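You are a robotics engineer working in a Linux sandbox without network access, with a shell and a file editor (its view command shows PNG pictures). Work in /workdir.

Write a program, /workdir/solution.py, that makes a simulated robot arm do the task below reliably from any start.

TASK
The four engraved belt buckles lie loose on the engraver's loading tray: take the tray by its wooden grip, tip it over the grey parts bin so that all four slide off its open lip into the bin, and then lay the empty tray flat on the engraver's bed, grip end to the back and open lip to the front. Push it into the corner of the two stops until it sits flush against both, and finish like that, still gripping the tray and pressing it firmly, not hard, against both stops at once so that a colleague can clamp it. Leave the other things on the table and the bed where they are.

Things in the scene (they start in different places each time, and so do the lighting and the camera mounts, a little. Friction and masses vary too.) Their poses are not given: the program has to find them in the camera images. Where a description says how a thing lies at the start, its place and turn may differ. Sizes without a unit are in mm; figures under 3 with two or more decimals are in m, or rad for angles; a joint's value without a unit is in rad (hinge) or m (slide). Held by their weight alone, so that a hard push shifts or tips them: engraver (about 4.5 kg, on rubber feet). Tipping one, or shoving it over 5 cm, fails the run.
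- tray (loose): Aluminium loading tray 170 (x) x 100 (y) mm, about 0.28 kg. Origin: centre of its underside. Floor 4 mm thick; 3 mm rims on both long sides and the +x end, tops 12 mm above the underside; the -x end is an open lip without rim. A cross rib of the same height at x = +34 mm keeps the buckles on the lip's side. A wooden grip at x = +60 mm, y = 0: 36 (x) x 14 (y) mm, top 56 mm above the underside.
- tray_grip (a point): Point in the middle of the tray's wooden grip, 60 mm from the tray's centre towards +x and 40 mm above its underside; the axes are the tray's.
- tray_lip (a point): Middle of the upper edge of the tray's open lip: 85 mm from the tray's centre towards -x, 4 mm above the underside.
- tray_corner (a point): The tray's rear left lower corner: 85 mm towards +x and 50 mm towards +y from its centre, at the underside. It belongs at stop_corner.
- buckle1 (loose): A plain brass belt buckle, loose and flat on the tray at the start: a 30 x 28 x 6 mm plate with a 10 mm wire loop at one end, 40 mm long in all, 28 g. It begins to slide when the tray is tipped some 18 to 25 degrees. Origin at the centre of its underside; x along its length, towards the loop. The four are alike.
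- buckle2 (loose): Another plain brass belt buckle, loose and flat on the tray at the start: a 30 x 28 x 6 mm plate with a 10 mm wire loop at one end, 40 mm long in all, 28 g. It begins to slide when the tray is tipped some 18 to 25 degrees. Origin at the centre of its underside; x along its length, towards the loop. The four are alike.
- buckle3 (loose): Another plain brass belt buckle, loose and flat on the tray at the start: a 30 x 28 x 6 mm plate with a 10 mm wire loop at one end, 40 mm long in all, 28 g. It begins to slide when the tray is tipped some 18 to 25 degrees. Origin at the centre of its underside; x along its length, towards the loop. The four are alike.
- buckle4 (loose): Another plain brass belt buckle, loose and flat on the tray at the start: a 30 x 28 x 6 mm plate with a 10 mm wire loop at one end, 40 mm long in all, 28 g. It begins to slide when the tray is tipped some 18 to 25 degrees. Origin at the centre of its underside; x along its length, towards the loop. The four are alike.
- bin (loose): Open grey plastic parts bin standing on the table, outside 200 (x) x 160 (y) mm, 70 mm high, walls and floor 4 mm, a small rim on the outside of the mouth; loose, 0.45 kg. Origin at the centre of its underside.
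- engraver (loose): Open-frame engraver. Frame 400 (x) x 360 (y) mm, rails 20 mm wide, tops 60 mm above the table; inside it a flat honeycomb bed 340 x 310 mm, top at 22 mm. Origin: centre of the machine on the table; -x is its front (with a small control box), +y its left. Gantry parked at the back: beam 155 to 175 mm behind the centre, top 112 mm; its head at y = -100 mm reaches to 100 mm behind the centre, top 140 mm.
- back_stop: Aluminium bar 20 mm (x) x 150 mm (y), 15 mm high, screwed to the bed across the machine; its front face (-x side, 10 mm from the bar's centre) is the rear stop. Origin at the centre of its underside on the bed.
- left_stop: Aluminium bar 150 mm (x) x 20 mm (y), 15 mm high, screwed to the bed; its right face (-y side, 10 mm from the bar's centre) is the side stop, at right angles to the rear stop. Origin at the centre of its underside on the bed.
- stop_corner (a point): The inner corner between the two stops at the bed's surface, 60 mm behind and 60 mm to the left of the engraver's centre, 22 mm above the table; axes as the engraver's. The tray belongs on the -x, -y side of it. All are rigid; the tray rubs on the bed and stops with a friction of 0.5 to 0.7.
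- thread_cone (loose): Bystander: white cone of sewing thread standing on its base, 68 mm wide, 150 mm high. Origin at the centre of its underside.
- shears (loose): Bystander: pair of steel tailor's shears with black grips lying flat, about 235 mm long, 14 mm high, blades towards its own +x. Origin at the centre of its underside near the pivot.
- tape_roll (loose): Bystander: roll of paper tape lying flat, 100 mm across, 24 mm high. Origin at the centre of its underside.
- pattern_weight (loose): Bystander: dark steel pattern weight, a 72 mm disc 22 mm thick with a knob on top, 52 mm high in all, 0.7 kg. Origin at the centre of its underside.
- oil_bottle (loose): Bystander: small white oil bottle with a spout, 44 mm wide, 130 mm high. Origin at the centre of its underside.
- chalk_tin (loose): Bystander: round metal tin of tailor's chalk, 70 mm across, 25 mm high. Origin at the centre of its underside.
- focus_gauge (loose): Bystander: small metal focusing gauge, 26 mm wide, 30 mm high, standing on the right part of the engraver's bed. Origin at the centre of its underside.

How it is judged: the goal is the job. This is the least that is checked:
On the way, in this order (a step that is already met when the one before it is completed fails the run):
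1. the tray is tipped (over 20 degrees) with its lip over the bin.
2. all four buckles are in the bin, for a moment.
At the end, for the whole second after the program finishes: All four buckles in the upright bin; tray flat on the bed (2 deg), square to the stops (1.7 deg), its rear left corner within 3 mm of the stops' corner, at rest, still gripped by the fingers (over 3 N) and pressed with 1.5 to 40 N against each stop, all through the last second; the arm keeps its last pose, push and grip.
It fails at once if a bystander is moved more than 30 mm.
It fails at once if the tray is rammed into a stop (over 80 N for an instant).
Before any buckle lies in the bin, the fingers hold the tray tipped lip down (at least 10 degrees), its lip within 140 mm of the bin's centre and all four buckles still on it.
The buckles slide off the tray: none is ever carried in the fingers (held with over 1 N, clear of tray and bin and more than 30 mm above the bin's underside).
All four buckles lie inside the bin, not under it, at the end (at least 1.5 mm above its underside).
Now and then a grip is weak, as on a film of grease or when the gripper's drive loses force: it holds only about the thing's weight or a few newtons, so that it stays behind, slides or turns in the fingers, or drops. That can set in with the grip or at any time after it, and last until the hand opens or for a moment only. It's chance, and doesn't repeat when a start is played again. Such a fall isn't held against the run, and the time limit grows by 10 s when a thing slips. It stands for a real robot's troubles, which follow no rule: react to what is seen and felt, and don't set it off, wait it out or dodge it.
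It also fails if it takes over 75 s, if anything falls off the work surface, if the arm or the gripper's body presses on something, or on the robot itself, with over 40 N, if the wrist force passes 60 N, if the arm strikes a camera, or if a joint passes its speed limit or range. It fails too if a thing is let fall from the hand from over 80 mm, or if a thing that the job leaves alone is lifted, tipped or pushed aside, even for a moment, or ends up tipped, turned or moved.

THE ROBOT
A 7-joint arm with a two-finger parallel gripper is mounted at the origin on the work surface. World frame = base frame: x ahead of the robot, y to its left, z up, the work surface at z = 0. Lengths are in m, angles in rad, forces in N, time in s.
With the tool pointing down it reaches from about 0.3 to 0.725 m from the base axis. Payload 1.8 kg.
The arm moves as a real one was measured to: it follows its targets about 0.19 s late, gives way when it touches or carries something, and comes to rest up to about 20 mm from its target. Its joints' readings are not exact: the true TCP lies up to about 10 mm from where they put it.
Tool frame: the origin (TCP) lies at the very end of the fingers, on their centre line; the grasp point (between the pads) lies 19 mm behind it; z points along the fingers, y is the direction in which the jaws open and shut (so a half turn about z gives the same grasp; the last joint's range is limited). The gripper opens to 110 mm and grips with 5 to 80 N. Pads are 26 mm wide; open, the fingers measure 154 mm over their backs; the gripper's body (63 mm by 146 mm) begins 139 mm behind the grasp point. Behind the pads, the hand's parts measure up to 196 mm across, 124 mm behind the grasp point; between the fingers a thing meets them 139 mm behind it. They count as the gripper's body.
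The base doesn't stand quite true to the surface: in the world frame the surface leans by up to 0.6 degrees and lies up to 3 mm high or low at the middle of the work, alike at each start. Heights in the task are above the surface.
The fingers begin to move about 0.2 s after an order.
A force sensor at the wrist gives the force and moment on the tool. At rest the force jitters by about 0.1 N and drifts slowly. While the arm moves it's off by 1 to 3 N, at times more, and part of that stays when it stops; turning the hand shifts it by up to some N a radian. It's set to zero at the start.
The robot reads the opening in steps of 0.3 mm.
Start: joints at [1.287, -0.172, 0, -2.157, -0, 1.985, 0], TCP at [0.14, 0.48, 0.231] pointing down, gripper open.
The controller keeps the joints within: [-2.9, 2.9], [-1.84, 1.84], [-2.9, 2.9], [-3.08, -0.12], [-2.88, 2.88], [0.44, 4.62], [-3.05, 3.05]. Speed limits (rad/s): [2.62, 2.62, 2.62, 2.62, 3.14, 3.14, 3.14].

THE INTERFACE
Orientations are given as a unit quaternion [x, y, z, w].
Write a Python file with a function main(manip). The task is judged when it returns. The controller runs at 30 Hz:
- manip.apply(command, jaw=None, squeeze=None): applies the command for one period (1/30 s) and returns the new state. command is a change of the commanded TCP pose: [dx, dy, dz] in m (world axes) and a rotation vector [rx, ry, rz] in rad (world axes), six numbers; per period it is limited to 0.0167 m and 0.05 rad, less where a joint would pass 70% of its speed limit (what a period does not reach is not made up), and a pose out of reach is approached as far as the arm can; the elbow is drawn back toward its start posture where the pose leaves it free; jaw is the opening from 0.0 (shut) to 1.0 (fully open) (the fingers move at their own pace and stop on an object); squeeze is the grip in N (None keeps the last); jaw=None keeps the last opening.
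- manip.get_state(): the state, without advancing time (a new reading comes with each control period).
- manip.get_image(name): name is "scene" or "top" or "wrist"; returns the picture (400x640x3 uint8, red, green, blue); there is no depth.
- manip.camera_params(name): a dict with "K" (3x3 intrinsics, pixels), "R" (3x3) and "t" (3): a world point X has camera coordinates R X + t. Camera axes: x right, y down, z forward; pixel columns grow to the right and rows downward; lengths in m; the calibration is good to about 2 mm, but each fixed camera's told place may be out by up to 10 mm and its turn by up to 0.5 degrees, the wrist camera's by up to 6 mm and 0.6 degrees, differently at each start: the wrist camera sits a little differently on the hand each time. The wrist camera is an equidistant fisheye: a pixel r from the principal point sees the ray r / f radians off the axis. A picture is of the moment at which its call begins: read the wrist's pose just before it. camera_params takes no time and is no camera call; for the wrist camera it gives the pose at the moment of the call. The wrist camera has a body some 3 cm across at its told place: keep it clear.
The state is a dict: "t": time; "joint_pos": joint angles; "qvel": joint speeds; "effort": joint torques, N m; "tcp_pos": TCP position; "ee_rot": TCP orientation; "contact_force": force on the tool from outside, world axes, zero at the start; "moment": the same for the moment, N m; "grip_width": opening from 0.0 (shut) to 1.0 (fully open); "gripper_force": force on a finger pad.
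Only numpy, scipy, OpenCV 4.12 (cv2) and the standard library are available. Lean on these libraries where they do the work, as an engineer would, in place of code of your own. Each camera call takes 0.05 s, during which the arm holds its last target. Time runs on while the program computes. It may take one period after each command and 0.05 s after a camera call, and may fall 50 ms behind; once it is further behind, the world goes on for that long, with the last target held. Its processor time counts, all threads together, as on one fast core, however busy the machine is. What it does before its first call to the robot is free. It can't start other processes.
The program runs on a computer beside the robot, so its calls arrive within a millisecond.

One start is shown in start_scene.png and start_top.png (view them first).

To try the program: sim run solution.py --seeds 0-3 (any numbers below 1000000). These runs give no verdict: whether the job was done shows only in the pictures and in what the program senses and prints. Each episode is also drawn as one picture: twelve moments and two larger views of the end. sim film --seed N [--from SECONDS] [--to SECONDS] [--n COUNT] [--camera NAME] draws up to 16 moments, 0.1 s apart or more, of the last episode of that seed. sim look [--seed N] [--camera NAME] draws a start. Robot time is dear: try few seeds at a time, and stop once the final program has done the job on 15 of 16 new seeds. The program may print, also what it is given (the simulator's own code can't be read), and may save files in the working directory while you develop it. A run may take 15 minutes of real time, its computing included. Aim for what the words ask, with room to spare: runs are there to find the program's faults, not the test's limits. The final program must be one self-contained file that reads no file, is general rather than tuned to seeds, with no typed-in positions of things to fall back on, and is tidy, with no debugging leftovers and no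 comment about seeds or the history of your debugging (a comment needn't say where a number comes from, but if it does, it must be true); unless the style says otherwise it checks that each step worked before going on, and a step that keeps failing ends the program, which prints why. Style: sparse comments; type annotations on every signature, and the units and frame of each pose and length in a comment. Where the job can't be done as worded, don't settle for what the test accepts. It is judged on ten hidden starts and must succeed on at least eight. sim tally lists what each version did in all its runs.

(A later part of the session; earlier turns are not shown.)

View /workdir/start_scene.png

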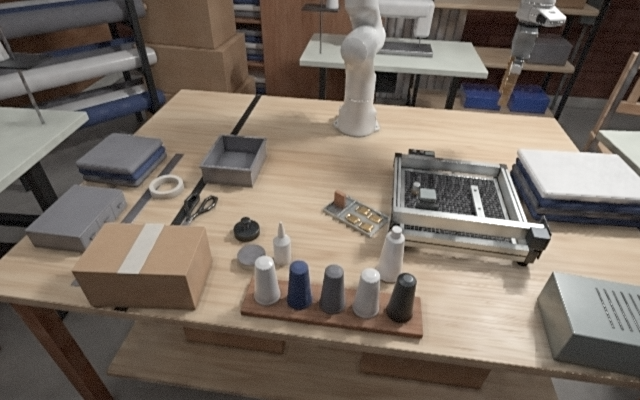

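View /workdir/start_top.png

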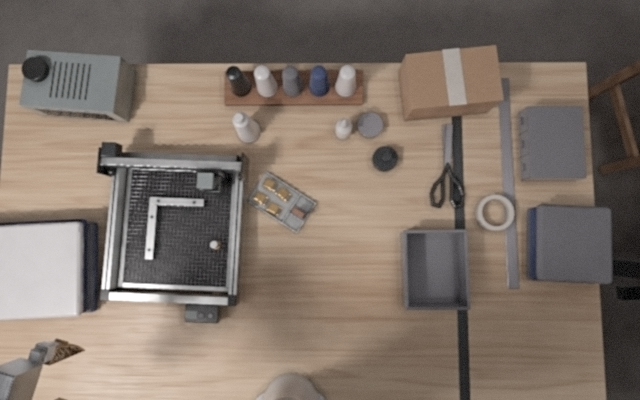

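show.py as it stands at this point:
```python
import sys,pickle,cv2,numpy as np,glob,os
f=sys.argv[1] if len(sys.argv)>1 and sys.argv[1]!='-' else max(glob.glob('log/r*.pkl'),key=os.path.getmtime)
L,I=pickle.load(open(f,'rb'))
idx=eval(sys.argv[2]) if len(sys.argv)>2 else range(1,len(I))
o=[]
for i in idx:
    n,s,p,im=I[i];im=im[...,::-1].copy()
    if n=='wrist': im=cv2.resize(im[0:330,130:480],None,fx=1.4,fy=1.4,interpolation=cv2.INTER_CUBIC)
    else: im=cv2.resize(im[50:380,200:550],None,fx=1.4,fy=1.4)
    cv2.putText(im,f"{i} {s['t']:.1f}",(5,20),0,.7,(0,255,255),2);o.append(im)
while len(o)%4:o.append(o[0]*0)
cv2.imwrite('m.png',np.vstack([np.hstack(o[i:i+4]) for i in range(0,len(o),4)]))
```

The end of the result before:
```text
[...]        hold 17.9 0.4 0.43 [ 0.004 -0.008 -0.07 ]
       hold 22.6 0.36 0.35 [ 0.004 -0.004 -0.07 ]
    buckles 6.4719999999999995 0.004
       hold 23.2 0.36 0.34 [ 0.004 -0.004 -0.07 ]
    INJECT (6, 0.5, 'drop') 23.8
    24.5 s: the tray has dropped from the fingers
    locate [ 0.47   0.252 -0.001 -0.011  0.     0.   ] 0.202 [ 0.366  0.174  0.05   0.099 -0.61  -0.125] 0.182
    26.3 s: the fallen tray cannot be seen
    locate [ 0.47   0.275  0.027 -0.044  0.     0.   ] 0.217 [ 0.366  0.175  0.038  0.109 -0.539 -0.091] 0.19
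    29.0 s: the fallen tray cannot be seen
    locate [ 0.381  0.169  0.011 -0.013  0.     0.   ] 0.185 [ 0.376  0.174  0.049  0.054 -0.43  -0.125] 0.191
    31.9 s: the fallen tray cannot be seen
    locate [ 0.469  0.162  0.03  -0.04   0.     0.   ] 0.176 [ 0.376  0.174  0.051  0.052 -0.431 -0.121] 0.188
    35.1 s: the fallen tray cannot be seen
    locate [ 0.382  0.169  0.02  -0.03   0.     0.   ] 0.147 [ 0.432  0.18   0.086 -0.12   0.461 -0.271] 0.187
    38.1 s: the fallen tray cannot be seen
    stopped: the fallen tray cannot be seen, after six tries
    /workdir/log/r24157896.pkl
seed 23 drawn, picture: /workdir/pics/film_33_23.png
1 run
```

```bash
cd /workdir; python3 - <<'E'
import pickle,cv2,numpy as np
o=[]
for f,ts in (('23934848',(14,24)),('24004524',(14.1,14.3,19)),('24090840',(17.4,19,22)),('24157896',(25,))):
    L,I=pickle.load(open(f'/workdir/log/r{f}.pkl','rb'))
    for t in ts:
        x=[x for x in I if x[1]['t']>=t and x[0]=='wrist'][0];im=x[3][...,::-1].copy();cv2.putText(im,f"{f} {x[1]['t']:.1f}",(5,20),0,.7,(0,255,255),2);o.append(im)
cv2.imwrite('/workdir/m.png',np.vstack([np.hstack(o[i:i+3]) for i in (0,3,6)]))
E
```

View /workdir/m.png

View /workdir/pics/film_32_22.png

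View /workdir/pics/film_31_21.png

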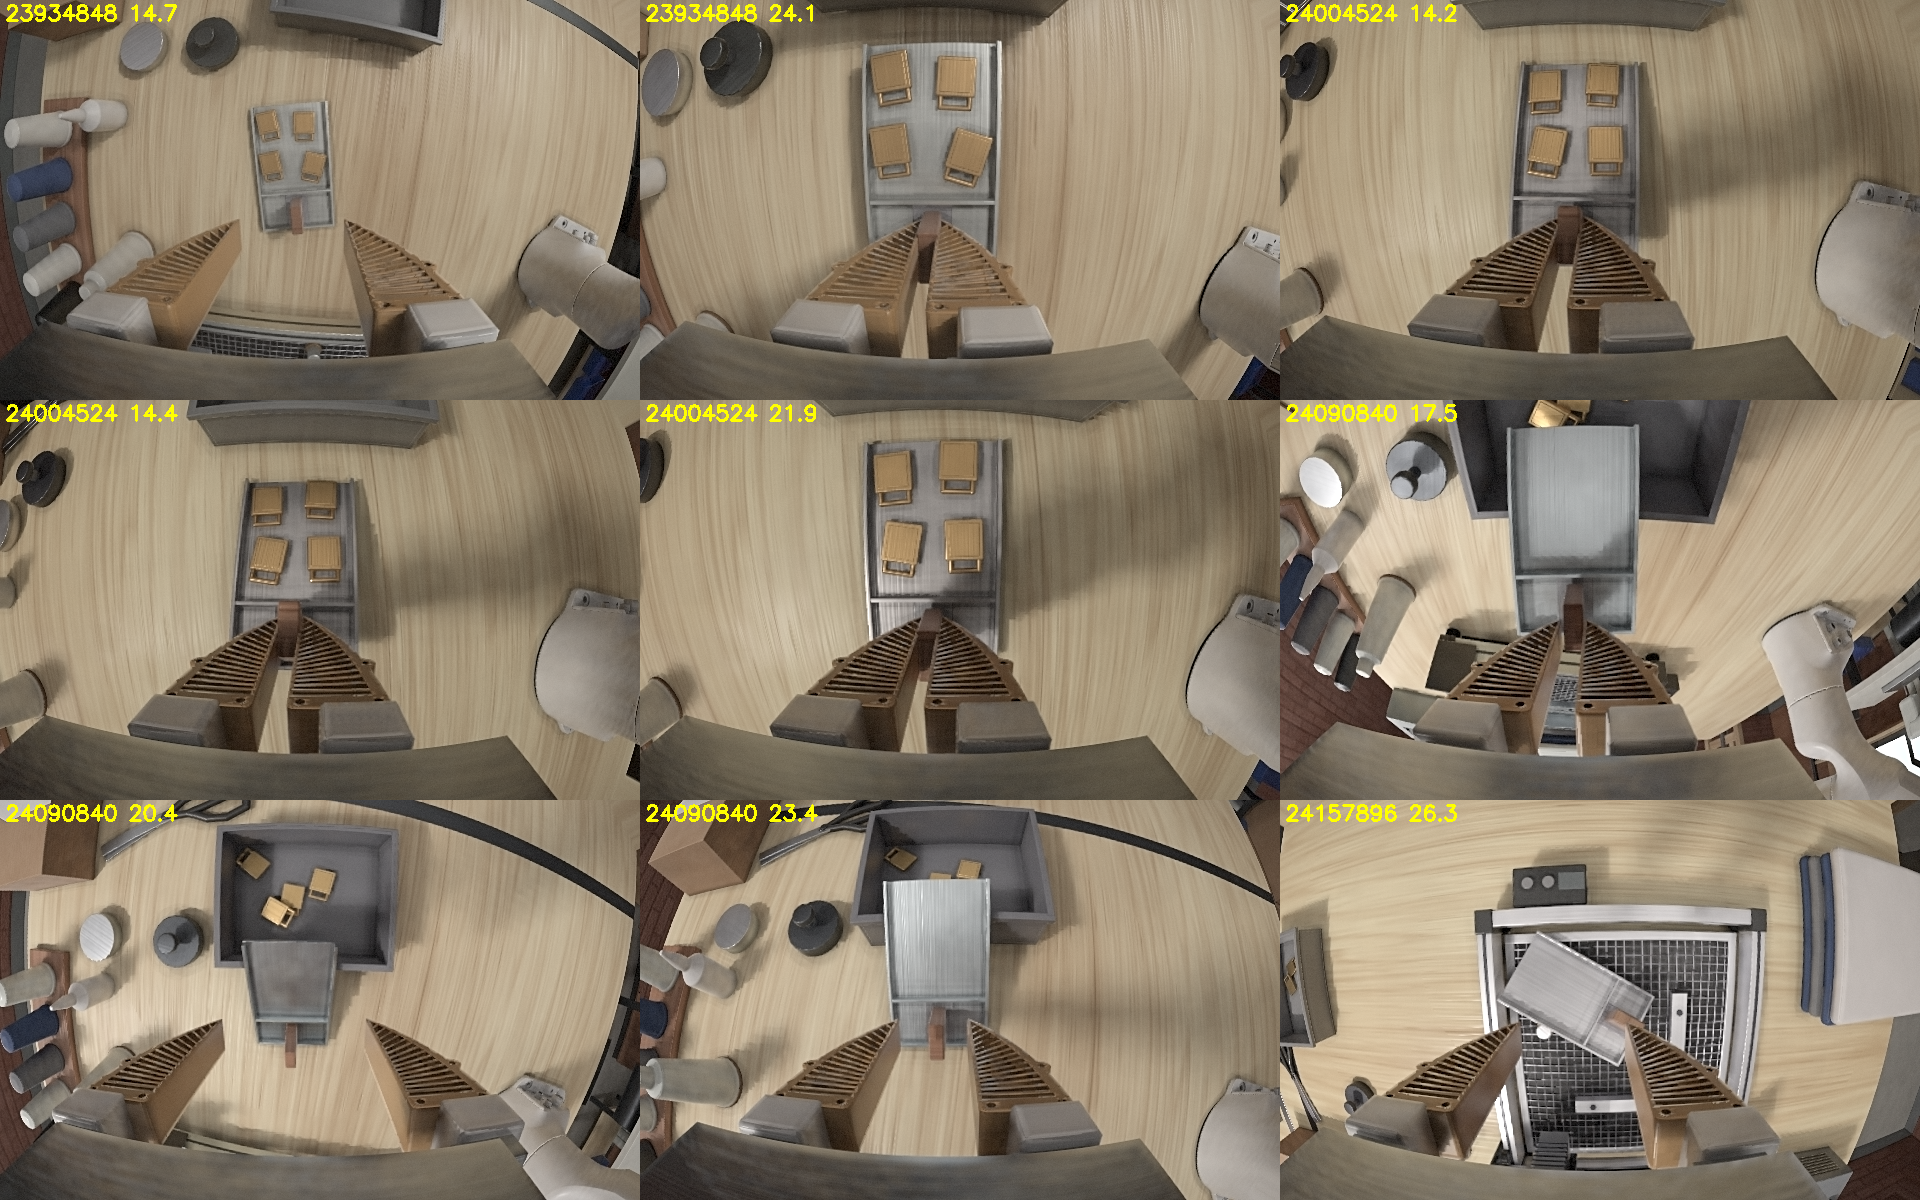

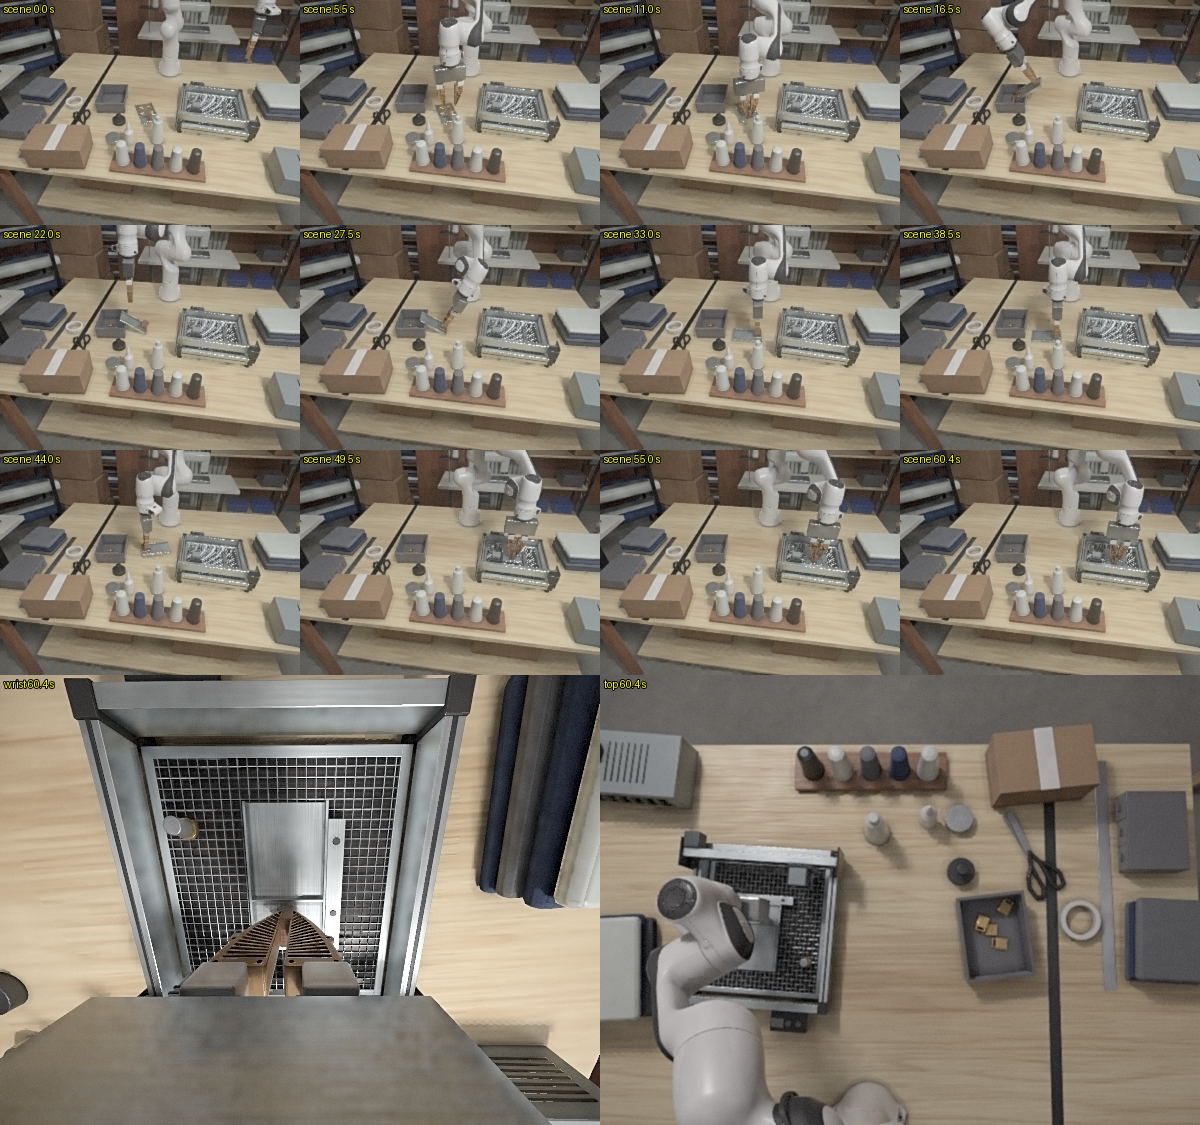

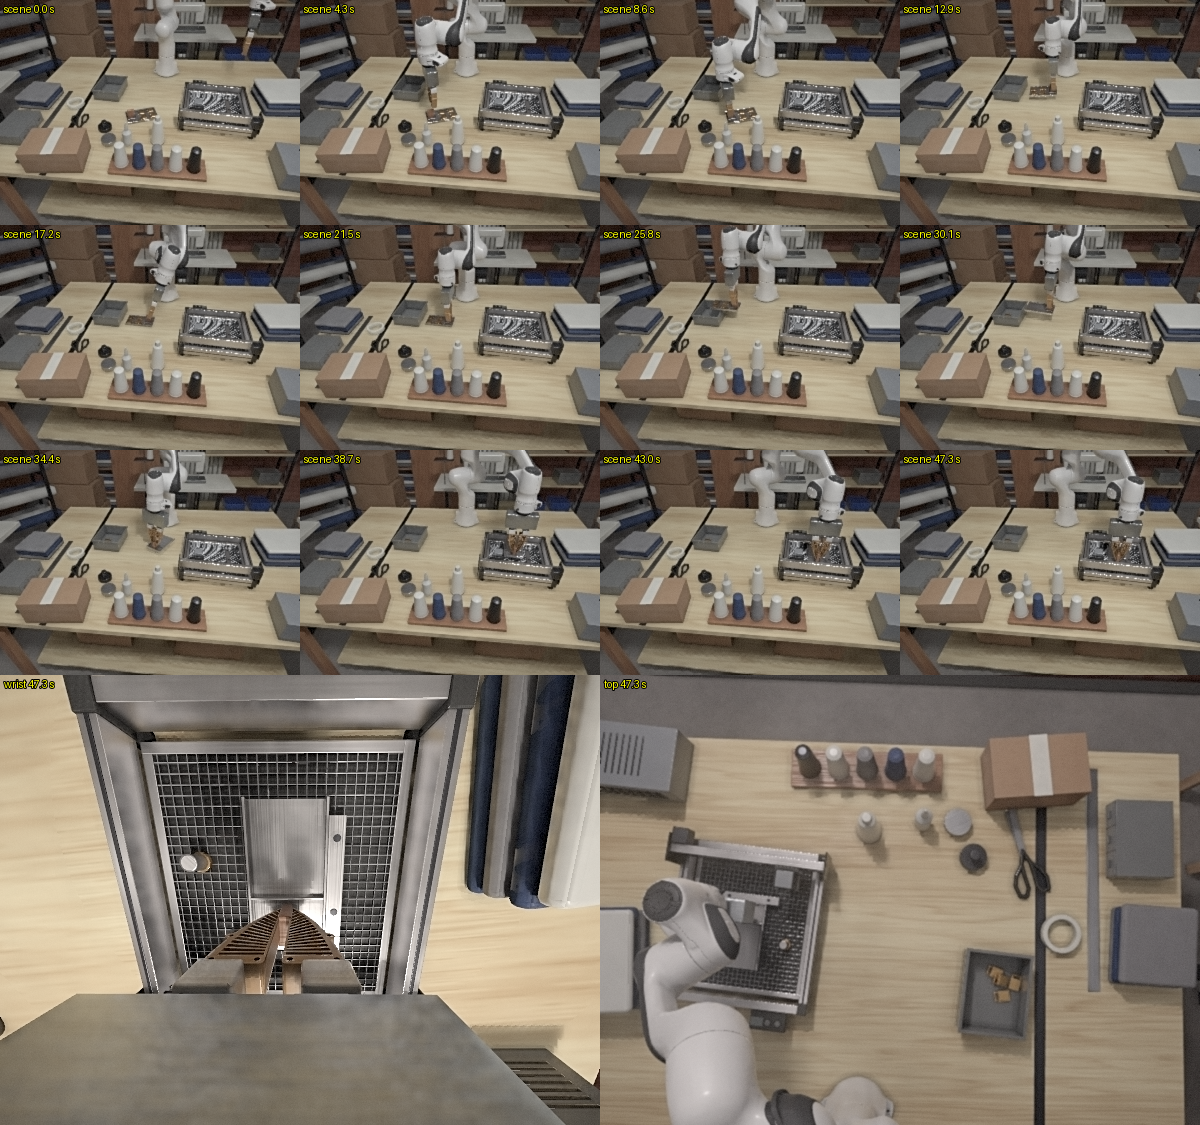

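```bash
cd /workdir; grep "held\|mount" out_23.txt; python3 show.py log/r24157896.pkl "[3,4,5,6,7,8,9,11]"; python3 - <<'E'
import pickle,numpy as np
L,I=pickle.load(open('/workdir/log/r24157896.pkl','rb'))
print([(round(s['t'],1),round(s['grip_width']*110,1),round(s['gripper_force'])) for s,c,j in L[::6] if 7.5<s['t']<17])
E
```

View /workdir/m.png

```text
    mount [ 0.003   0.0005  0.0039 -0.0011  0.      0.    ] 0.566
    held [-0.0577  0.0008 -0.0126 -0.003   0.0033  0.0081] 0.011267782805429864 0.47
[(7.7, 28.3, 0), (7.8, 11.6, 80), (8.1, 11.3, 68), (8.3, 11.3, 68), (8.5, 11.3, 68), (8.7, 11.3, 68), (8.9, 10.9, 80), (9.1, 10.9, 80), (9.3, 10.9, 80), (9.6, 10.9, 80), (9.8, 10.9, 80), (9.9, 10.9, 80), (10.2, 10.9, 80), (10.3, 10.9, 80), (10.6, 10.9, 80), (10.8, 10.9, 80), (10.9, 10.9, 80), (11.2, 10.9, 80), (11.3, 10.9, 80), (11.6, 10.9, 80), (11.8, 10.9, 80), (12.0, 10.9, 80), (12.2, 10.9, 80), (12.4, 10.9, 80), (12.7, 10.9, 80), (12.8, 10.9, 80), (13.1, 10.9, 80), (13.2, 10.9, 80), (13.4, 10.9, 80), (13.7, 10.9, 80), (13.8, 10.9, 80), (14.1, 10.9, 80), (14.2, 10.9, 80), (14.4, 10.9, 80), (14.7, 10.9, 80), (14.8, 10.9, 80), (15.1, 10.9, 80), (15.2, 10.9, 80), (15.4, 10.9, 80), (15.7, 10.9, 80), (15.9, 10.9, 80), (16.1, 10.9, 80), (16.3, 10.9, 80), (16.5, 10.9, 80), (16.7, 10.9, 80), (16.9, 10.9, 80)]
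```

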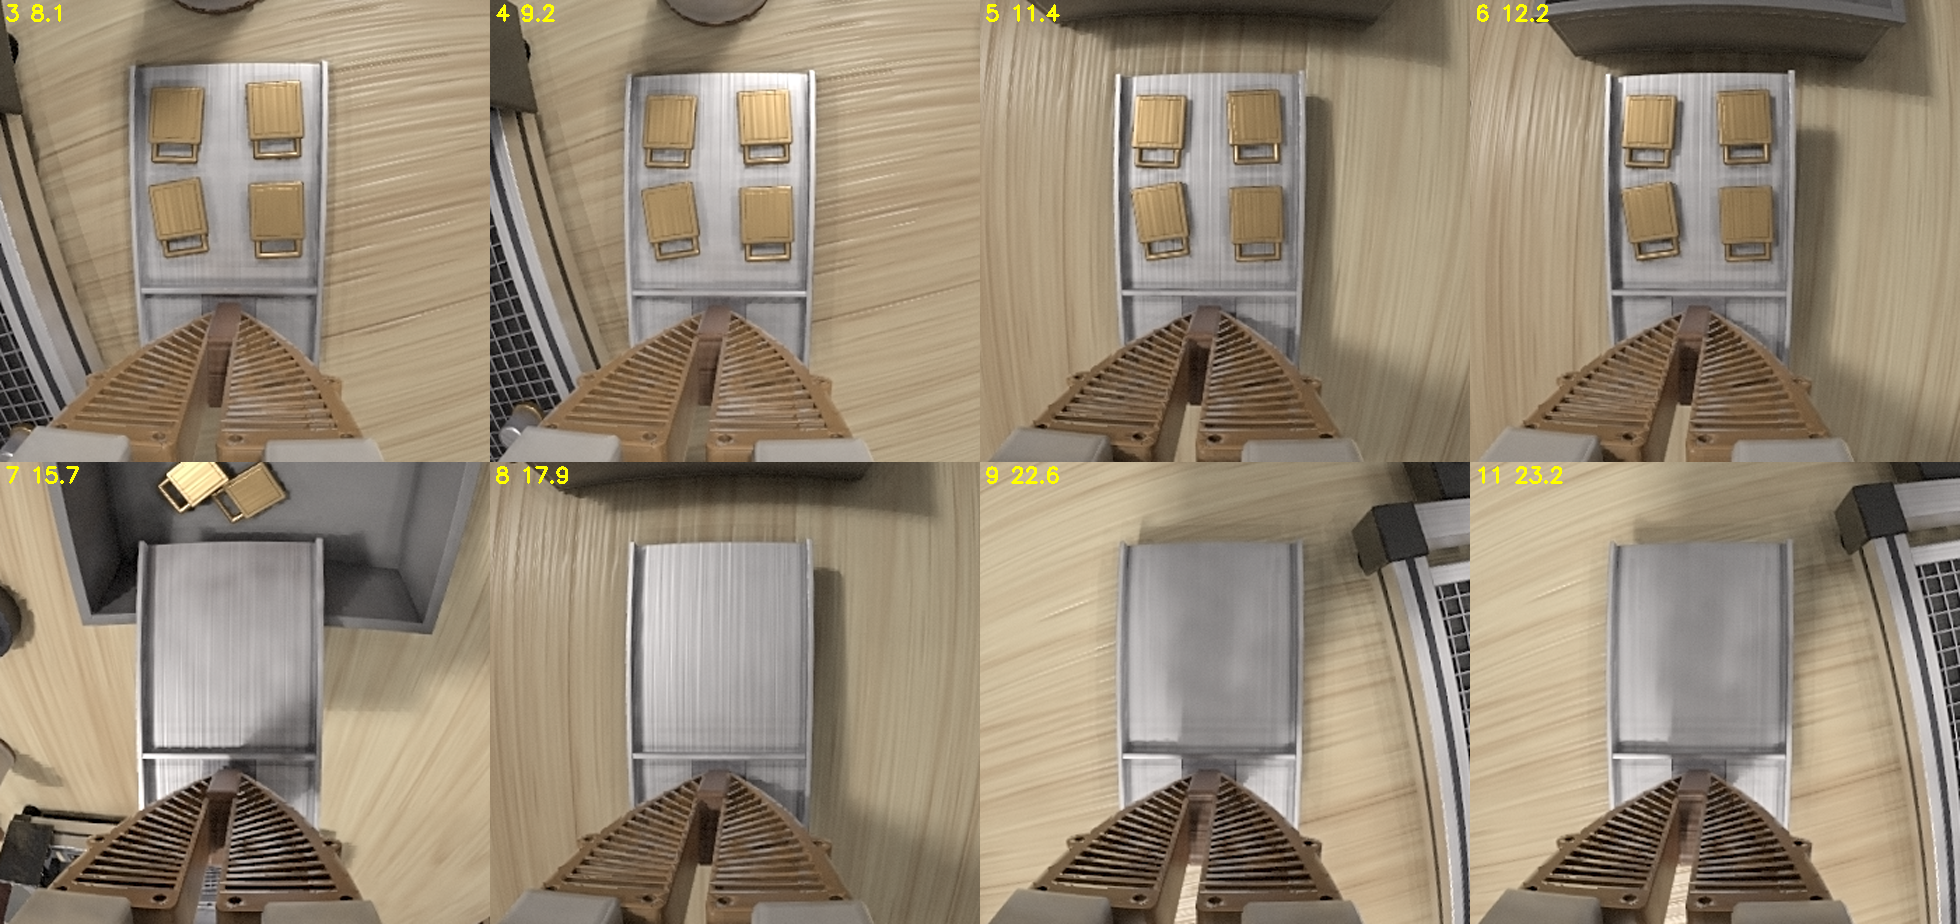

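```bash
cd /workdir; python3 - <<'E'
import pickle,numpy as np,glob
np.set_printoptions(suppress=True,linewidth=200)
L,I=pickle.load(open('/workdir/log/r24157896.pkl','rb'))
for s,c,j in L:
  if 7.4<s['t']<9.1: print(round(s['t'],2),(s['tcp_pos']*1e3).round(1),s['contact_force'].round(1),s['moment'].round(2),round(s['grip_width']*110,1),round(s['gripper_force'],1))
for f in sorted(glob.glob('/workdir/log/r2*.pkl')):
    L,I=pickle.load(open(f,'rb'));k=[i for i,(s,c,j) in enumerate(L) if s['gripper_force']>20][0]
    print(f[-13:],[(round(L[k+i][0]['gripper_force']),round(L[k+i][0]['contact_force'][2],1)) for i in (0,2,5,10,20,30,40)])
E
```

```text
7.42 [541.5   7.8  18.8] [-0.7 -1.4  0. ] [-0.   -0.07  0.01] 50.2 0.0
7.45 [541.5   7.9  18.8] [-0.8 -1.5 -0.2] [ 0.   -0.06  0.01] 47.8 0.0
7.48 [541.5   8.   18.8] [-0.6 -1.5 -0. ] [ 0.   -0.07  0.01] 44.7 0.0
7.52 [541.5   8.1  18.7] [-0.7 -1.6  0.1] [-0.   -0.06  0.01] 41.7 0.0
7.55 [541.5   8.1  18.7] [-0.8 -1.6  0.1] [-0.   -0.07  0.01] 38.2 0.0
7.58 [541.4   8.2  18.7] [-0.9 -1.5 -0. ] [ 0.01 -0.06  0.01] 34.8 0.0
7.62 [541.4   8.3  18.7] [-0.7 -1.4  0.2] [ 0.   -0.07  0.01] 31.4 0.0
7.65 [541.4   8.3  18.7] [-0.5 -1.5  0.1] [ 0.01 -0.06  0.01] 28.3 0.0
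7.68 [541.4   8.4  18.7] [-0.6 -1.5  0.2] [ 0.   -0.06  0.01] 24.9 0.0
7.72 [541.4   8.5  18.6] [-0.7 -1.3  0.4] [ 0.   -0.07  0.01] 21.5 0.0
7.75 [541.4   8.5  18.6] [-0.7 -1.3  0.2] [ 0.01 -0.06  0.01] 18.1 0.0
7.78 [541.4   8.6  18.6] [-1.  -2.9  0.4] [-0.7   0.1   0.03] 14.7 1.1
7.82 [541.4   8.5  18.6] [-1.8 -2.2  3.2] [-0.8   0.36 -0.01] 11.6 66.3
7.85 [541.5   8.4  18.8] [-1.9 -1.2  1.5] [-0.04  0.37 -0.06] 11.6 80.0
7.88 [541.5   8.4  18.8] [-1.8 -1.6  2.6] [-0.38  0.36 -0.06] 11.6 80.0
7.92 [541.5   8.4  18.8] [-2.  -1.2  2.9] [-0.22  0.39 -0.01] 11.6 80.0
7.95 [541.5   8.4  18.8] [-2.1 -1.4  3.3] [-0.46  0.52 -0.04] 11.6 80.0
7.98 [541.5   8.4  18.8] [-1.6 -1.3  0.6] [-0.18  0.19 -0.  ] 11.3 80.4
8.02 [541.5   8.5  18.8] [-0.3 -2.1 -0.7] [-0.56 -0.2  -0.02] 11.3 70.3
8.05 [541.5   8.5  18.8] [-0.6 -1.5  0.1] [-0.23 -0.09  0.03] 11.3 68.2
8.13 [541.5   8.5  18.7] [-0.6 -1.6  0.8] [-0.29 -0.06  0.01] 11.3 67.6
8.17 [541.5   8.5  18.7] [-0.6 -1.6  0.8] [-0.31 -0.09  0.01] 11.3 67.6
8.2 [541.5   8.5  18.7] [-0.7 -1.5  0.8] [-0.28 -0.08 -0.01] 11.3 67.6
8.23 [541.5   8.5  18.7] [-0.4 -1.4  0.8] [-0.26 -0.12 -0.03] 11.3 67.6
8.27 [541.5   8.5  18.7] [-0.3 -1.5  0.4] [-0.25 -0.16 -0.05] 11.3 67.6
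8.3 [541.5   8.5  18.7] [-0.7 -1.3  0.6] [-0.23 -0.1  -0.05] 11.3 67.6
8.33 [541.5   8.5  18.7] [-0.7 -1.3  0.5] [-0.21 -0.07 -0.05] 11.3 67.6
8.37 [541.5   8.5  18.7] [-0.9 -1.3  0.4] [-0.2  -0.02 -0.05] 11.3 67.6
8.4 [541.5   8.5  18.7] [-0.9 -1.3  0.2] [-0.19  0.03 -0.06] 11.3 67.6
8.43 [541.5   8.5  18.7] [-1.  -1.4 -0. ] [-0.17  0.07 -0.07] 11.3 67.6
8.47 [541.4   8.4  18.7] [-1.2 -1.1 -0.3] [-0.15  0.12 -0.07] 11.3 67.6
8.5 [541.5   8.4  18.7] [-0.8 -1.  -0.8] [-0.13  0.11 -0.06] 11.3 67.6
8.53 [541.5   8.4  18.7] [-0.8 -1.1 -1.8] [-0.11  0.07 -0.04] 11.3 67.6
8.57 [541.5   8.3  18.7] [-1.3 -1.3 -2.5] [-0.09  0.17 -0.05] 11.3 67.6
8.6 [541.6   8.2  18.9] [-1.3 -1.3 -3. ] [-0.07  0.14 -0.03] 11.3 67.6
8.63 [541.7   8.1  19.2] [-1.2 -1.1 -3.4] [-0.06  0.18 -0.02] 11.3 67.6
8.67 [542.    8.   19.7] [-1.2 -0.8 -3.2] [-0.05  0.15 -0.01] 11.3 67.6
8.7 [542.5   7.9  20.5] [-1.4 -1.2 -3.6] [-0.06  0.15 -0.01] 11.3 67.6
8.73 [543.    7.8  21.6] [-0.8 -1.4 -3.7] [-0.08  0.1  -0.03] 11.3 67.6
8.77 [543.4   7.7  22.9] [-1.3 -1.8 -3.4] [-0.14  0.07 -0.05] 11.3 67.6
8.8 [543.8   7.5  24.5] [-1.1 -2.  -3.9] [-0.15 -0.02 -0.01] 11.3 67.6
8.83 [544.2   7.4  26.3] [-0.9 -1.6 -4.3] [-0.13 -0.07  0.01] 11.3 67.6
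8.87 [544.5   7.2  28.2] [-0.9 -0.9 -4.1] [-0.1  -0.08  0.03] 11.3 80.2
8.9 [544.5   7.2  30. ] [-0.2 -1.4 -3.9] [0.04 0.11 0.01] 10.9 80.0
8.93 [544.1   7.3  31.7] [-0.8 -1.3 -4.3] [0.01 0.11 0.03] 10.9 80.0
8.97 [543.6   7.4  33.4] [-0.7 -1.8 -4.4] [0.01 0.15 0.03] 10.9 80.0
9.0 [543.1   7.5  34.9] [-0.2 -1.3 -4.6] [0.02 0.16 0.01] 10.9 80.0
9.03 [542.6   7.6  36.3] [-0.4 -1.1 -4.3] [0.03 0.15 0.01] 10.9 80.0
9.07 [542.2   7.8  37.6] [-0.7 -1.2 -4.3] [0.03 0.15 0.02] 10.9 80.0
r22696238.pkl [(69, np.float64(5.5)), (70, np.float64(-2.2)), (70, np.float64(-1.2)), (70, np.float64(-0.5)), (70, np.float64(-4.1)), (70, np.float64(-3.4)), (70, np.float64(-4.1))]
r22947393.pkl [(70, np.float64(14.4)), (70, np.float64(-1.6)), (70, np.float64(1.6)), (70, np.float64(2.8)), (70, np.float64(-1.2)), (70, np.float64(-4.2)), (70, np.float64(-4.4))]
r22948554.pkl [(70, np.float64(11.0)), (70, np.float64(-2.8)), (70, np.float64(-0.6)), (70, np.float64(0.5)), (70, np.float64(-2.7)), (70, np.float64(-3.9)), (70, np.float64(-4.3))]
r22973682.pkl [(70, np.float64(10.4)), (70, np.float64(-2.6)), (70, np.float64(-0.0)), (70, np.float64(0.3)), (70, np.float64(-3.0)), (70, np.float64(-3.9)), (70, np.float64(-3.1))]
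r23327284.pkl [(70, np.float64(14.5)), (70, np.float64(-2.6)), (70, np.float64(1.3)), (70, np.float64(1.7)), (70, np.float64(-1.9)), (70, np.float64(-5.1)), (70, np.float64(-4.1))]
r23332119.pkl [(70, np.float64(10.8)), (70, np.float64(-2.0)), (70, np.float64(1.3)), (70, np.float64(1.7)), (70, np.float64(-2.7)), (70, np.float64(-3.6)), (70, np.float64(-3.4))]
r23334193.pkl [(70, np.float64(9.3)), (70, np.float64(-2.8)), (70, np.float64(-0.2)), (70, np.float64(-0.6)), (70, np.float64(-2.7)), (70, np.float64(-3.9)), (70, np.float64(-3.8))]
r23358627.pkl [(70, np.float64(12.2)), (70, np.float64(0.7)), (70, np.float64(0.3)), (41, np.float64(-0.5)), (41, np.float64(-0.6)), (41, np.float64(-2.7)), (70, np.float64(-4.8))]
r23536989.pkl [(70, np.float64(13.2)), (70, np.float64(0.1)), (70, np.float64(1.9)), (70, np.float64(2.7)), (70, np.float64(-0.7)), (70, np.float64(-3.6)), (70, np.float64(-4.6))]
r23647518.pkl [(75, np.float64(10.7)), (80, np.float64(-3.0)), (80, np.float64(-0.3)), (80, np.float64(0.7)), (80, np.float64(-2.4)), (80, np.float64(-3.2)), (80, np.float64(-3.0))]
r23651306.pkl [(79, np.float64(12.3)), (80, np.float64(-2.5)), (80, np.float64(0.2)), (80, np.float64(2.3)), (80, np.float64(-1.9)), (80, np.float64(-4.8)), (80, np.float64(-3.9))]
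r23660001.pkl [(79, np.float64(14.1)), (80, np.float64(-2.1)), (80, np.float64(5.9)), (80, np.float64(0.7)), (80, np.float64(-2.4)), (80, np.float64(-4.0)), (80, np.float64(-2.7))]
r23800158.pkl [(75, np.float64(10.7)), (80, np.float64(-3.4)), (80, np.float64(-0.6)), (80, np.float64(0.5)), (80, np.float64(-2.3)), (80, np.float64(-3.7)), (80, np.float64(-2.9))]
r23804797.pkl [(69, np.float64(0.7)), (80, np.float64(-0.2)), (80, np.float64(-0.1)), (80, np.float64(-0.1)), (80, np.float64(-2.9)), (80, np.float64(-3.2)), (80, np.float64(-3.7))]
r23810272.pkl [(79, np.float64(12.2)), (80, np.float64(-3.1)), (80, np.float64(-1.9)), (80, np.float64(-0.4)), (80, np.float64(-3.5)), (80, np.float64(-5.8)), (80, np.float64(-4.7))]
r23817631.pkl [(80, np.float64(14.9)), (80, np.float64(-1.6)), (80, np.float64(5.6)), (80, np.float64(1.3)), (80, np.float64(-1.8)), (80, np.float64(-3.6)), (80, np.float64(-3.5))]
r23934848.pkl [(79, np.float64(14.5)), (80, np.float64(-2.6)), (80, np.float64(2.4)), (80, np.float64(3.2)), (80, np.float64(-1.1)), (80, np.float64(-4.1)), (80, np.float64(-2.9))]
r24004524.pkl [(80, np.float64(18.1)), (80, np.float64(-3.9)), (80, np.float64(0.5)), (80, np.float64(2.4)), (80, np.float64(-1.1)), (80, np.float64(-4.6)), (80, np.float64(-3.9))]
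r24090840.pkl [(80, np.float64(15.4)), (80, np.float64(-2.3)), (80, np.float64(3.9)), (80, np.float64(1.1)), (80, np.float64(-2.1)), (80, np.float64(-3.1)), (80, np.float64(-3.1))]
r24157896.pkl [(66, np.float64(3.2)), (80, np.float64(2.6)), (80, np.float64(0.6)), (68, np.float64(0.8)), (68, np.float64(-1.8)), (80, np.float64(-4.1)), (80, np.float64(-4.2))]
```

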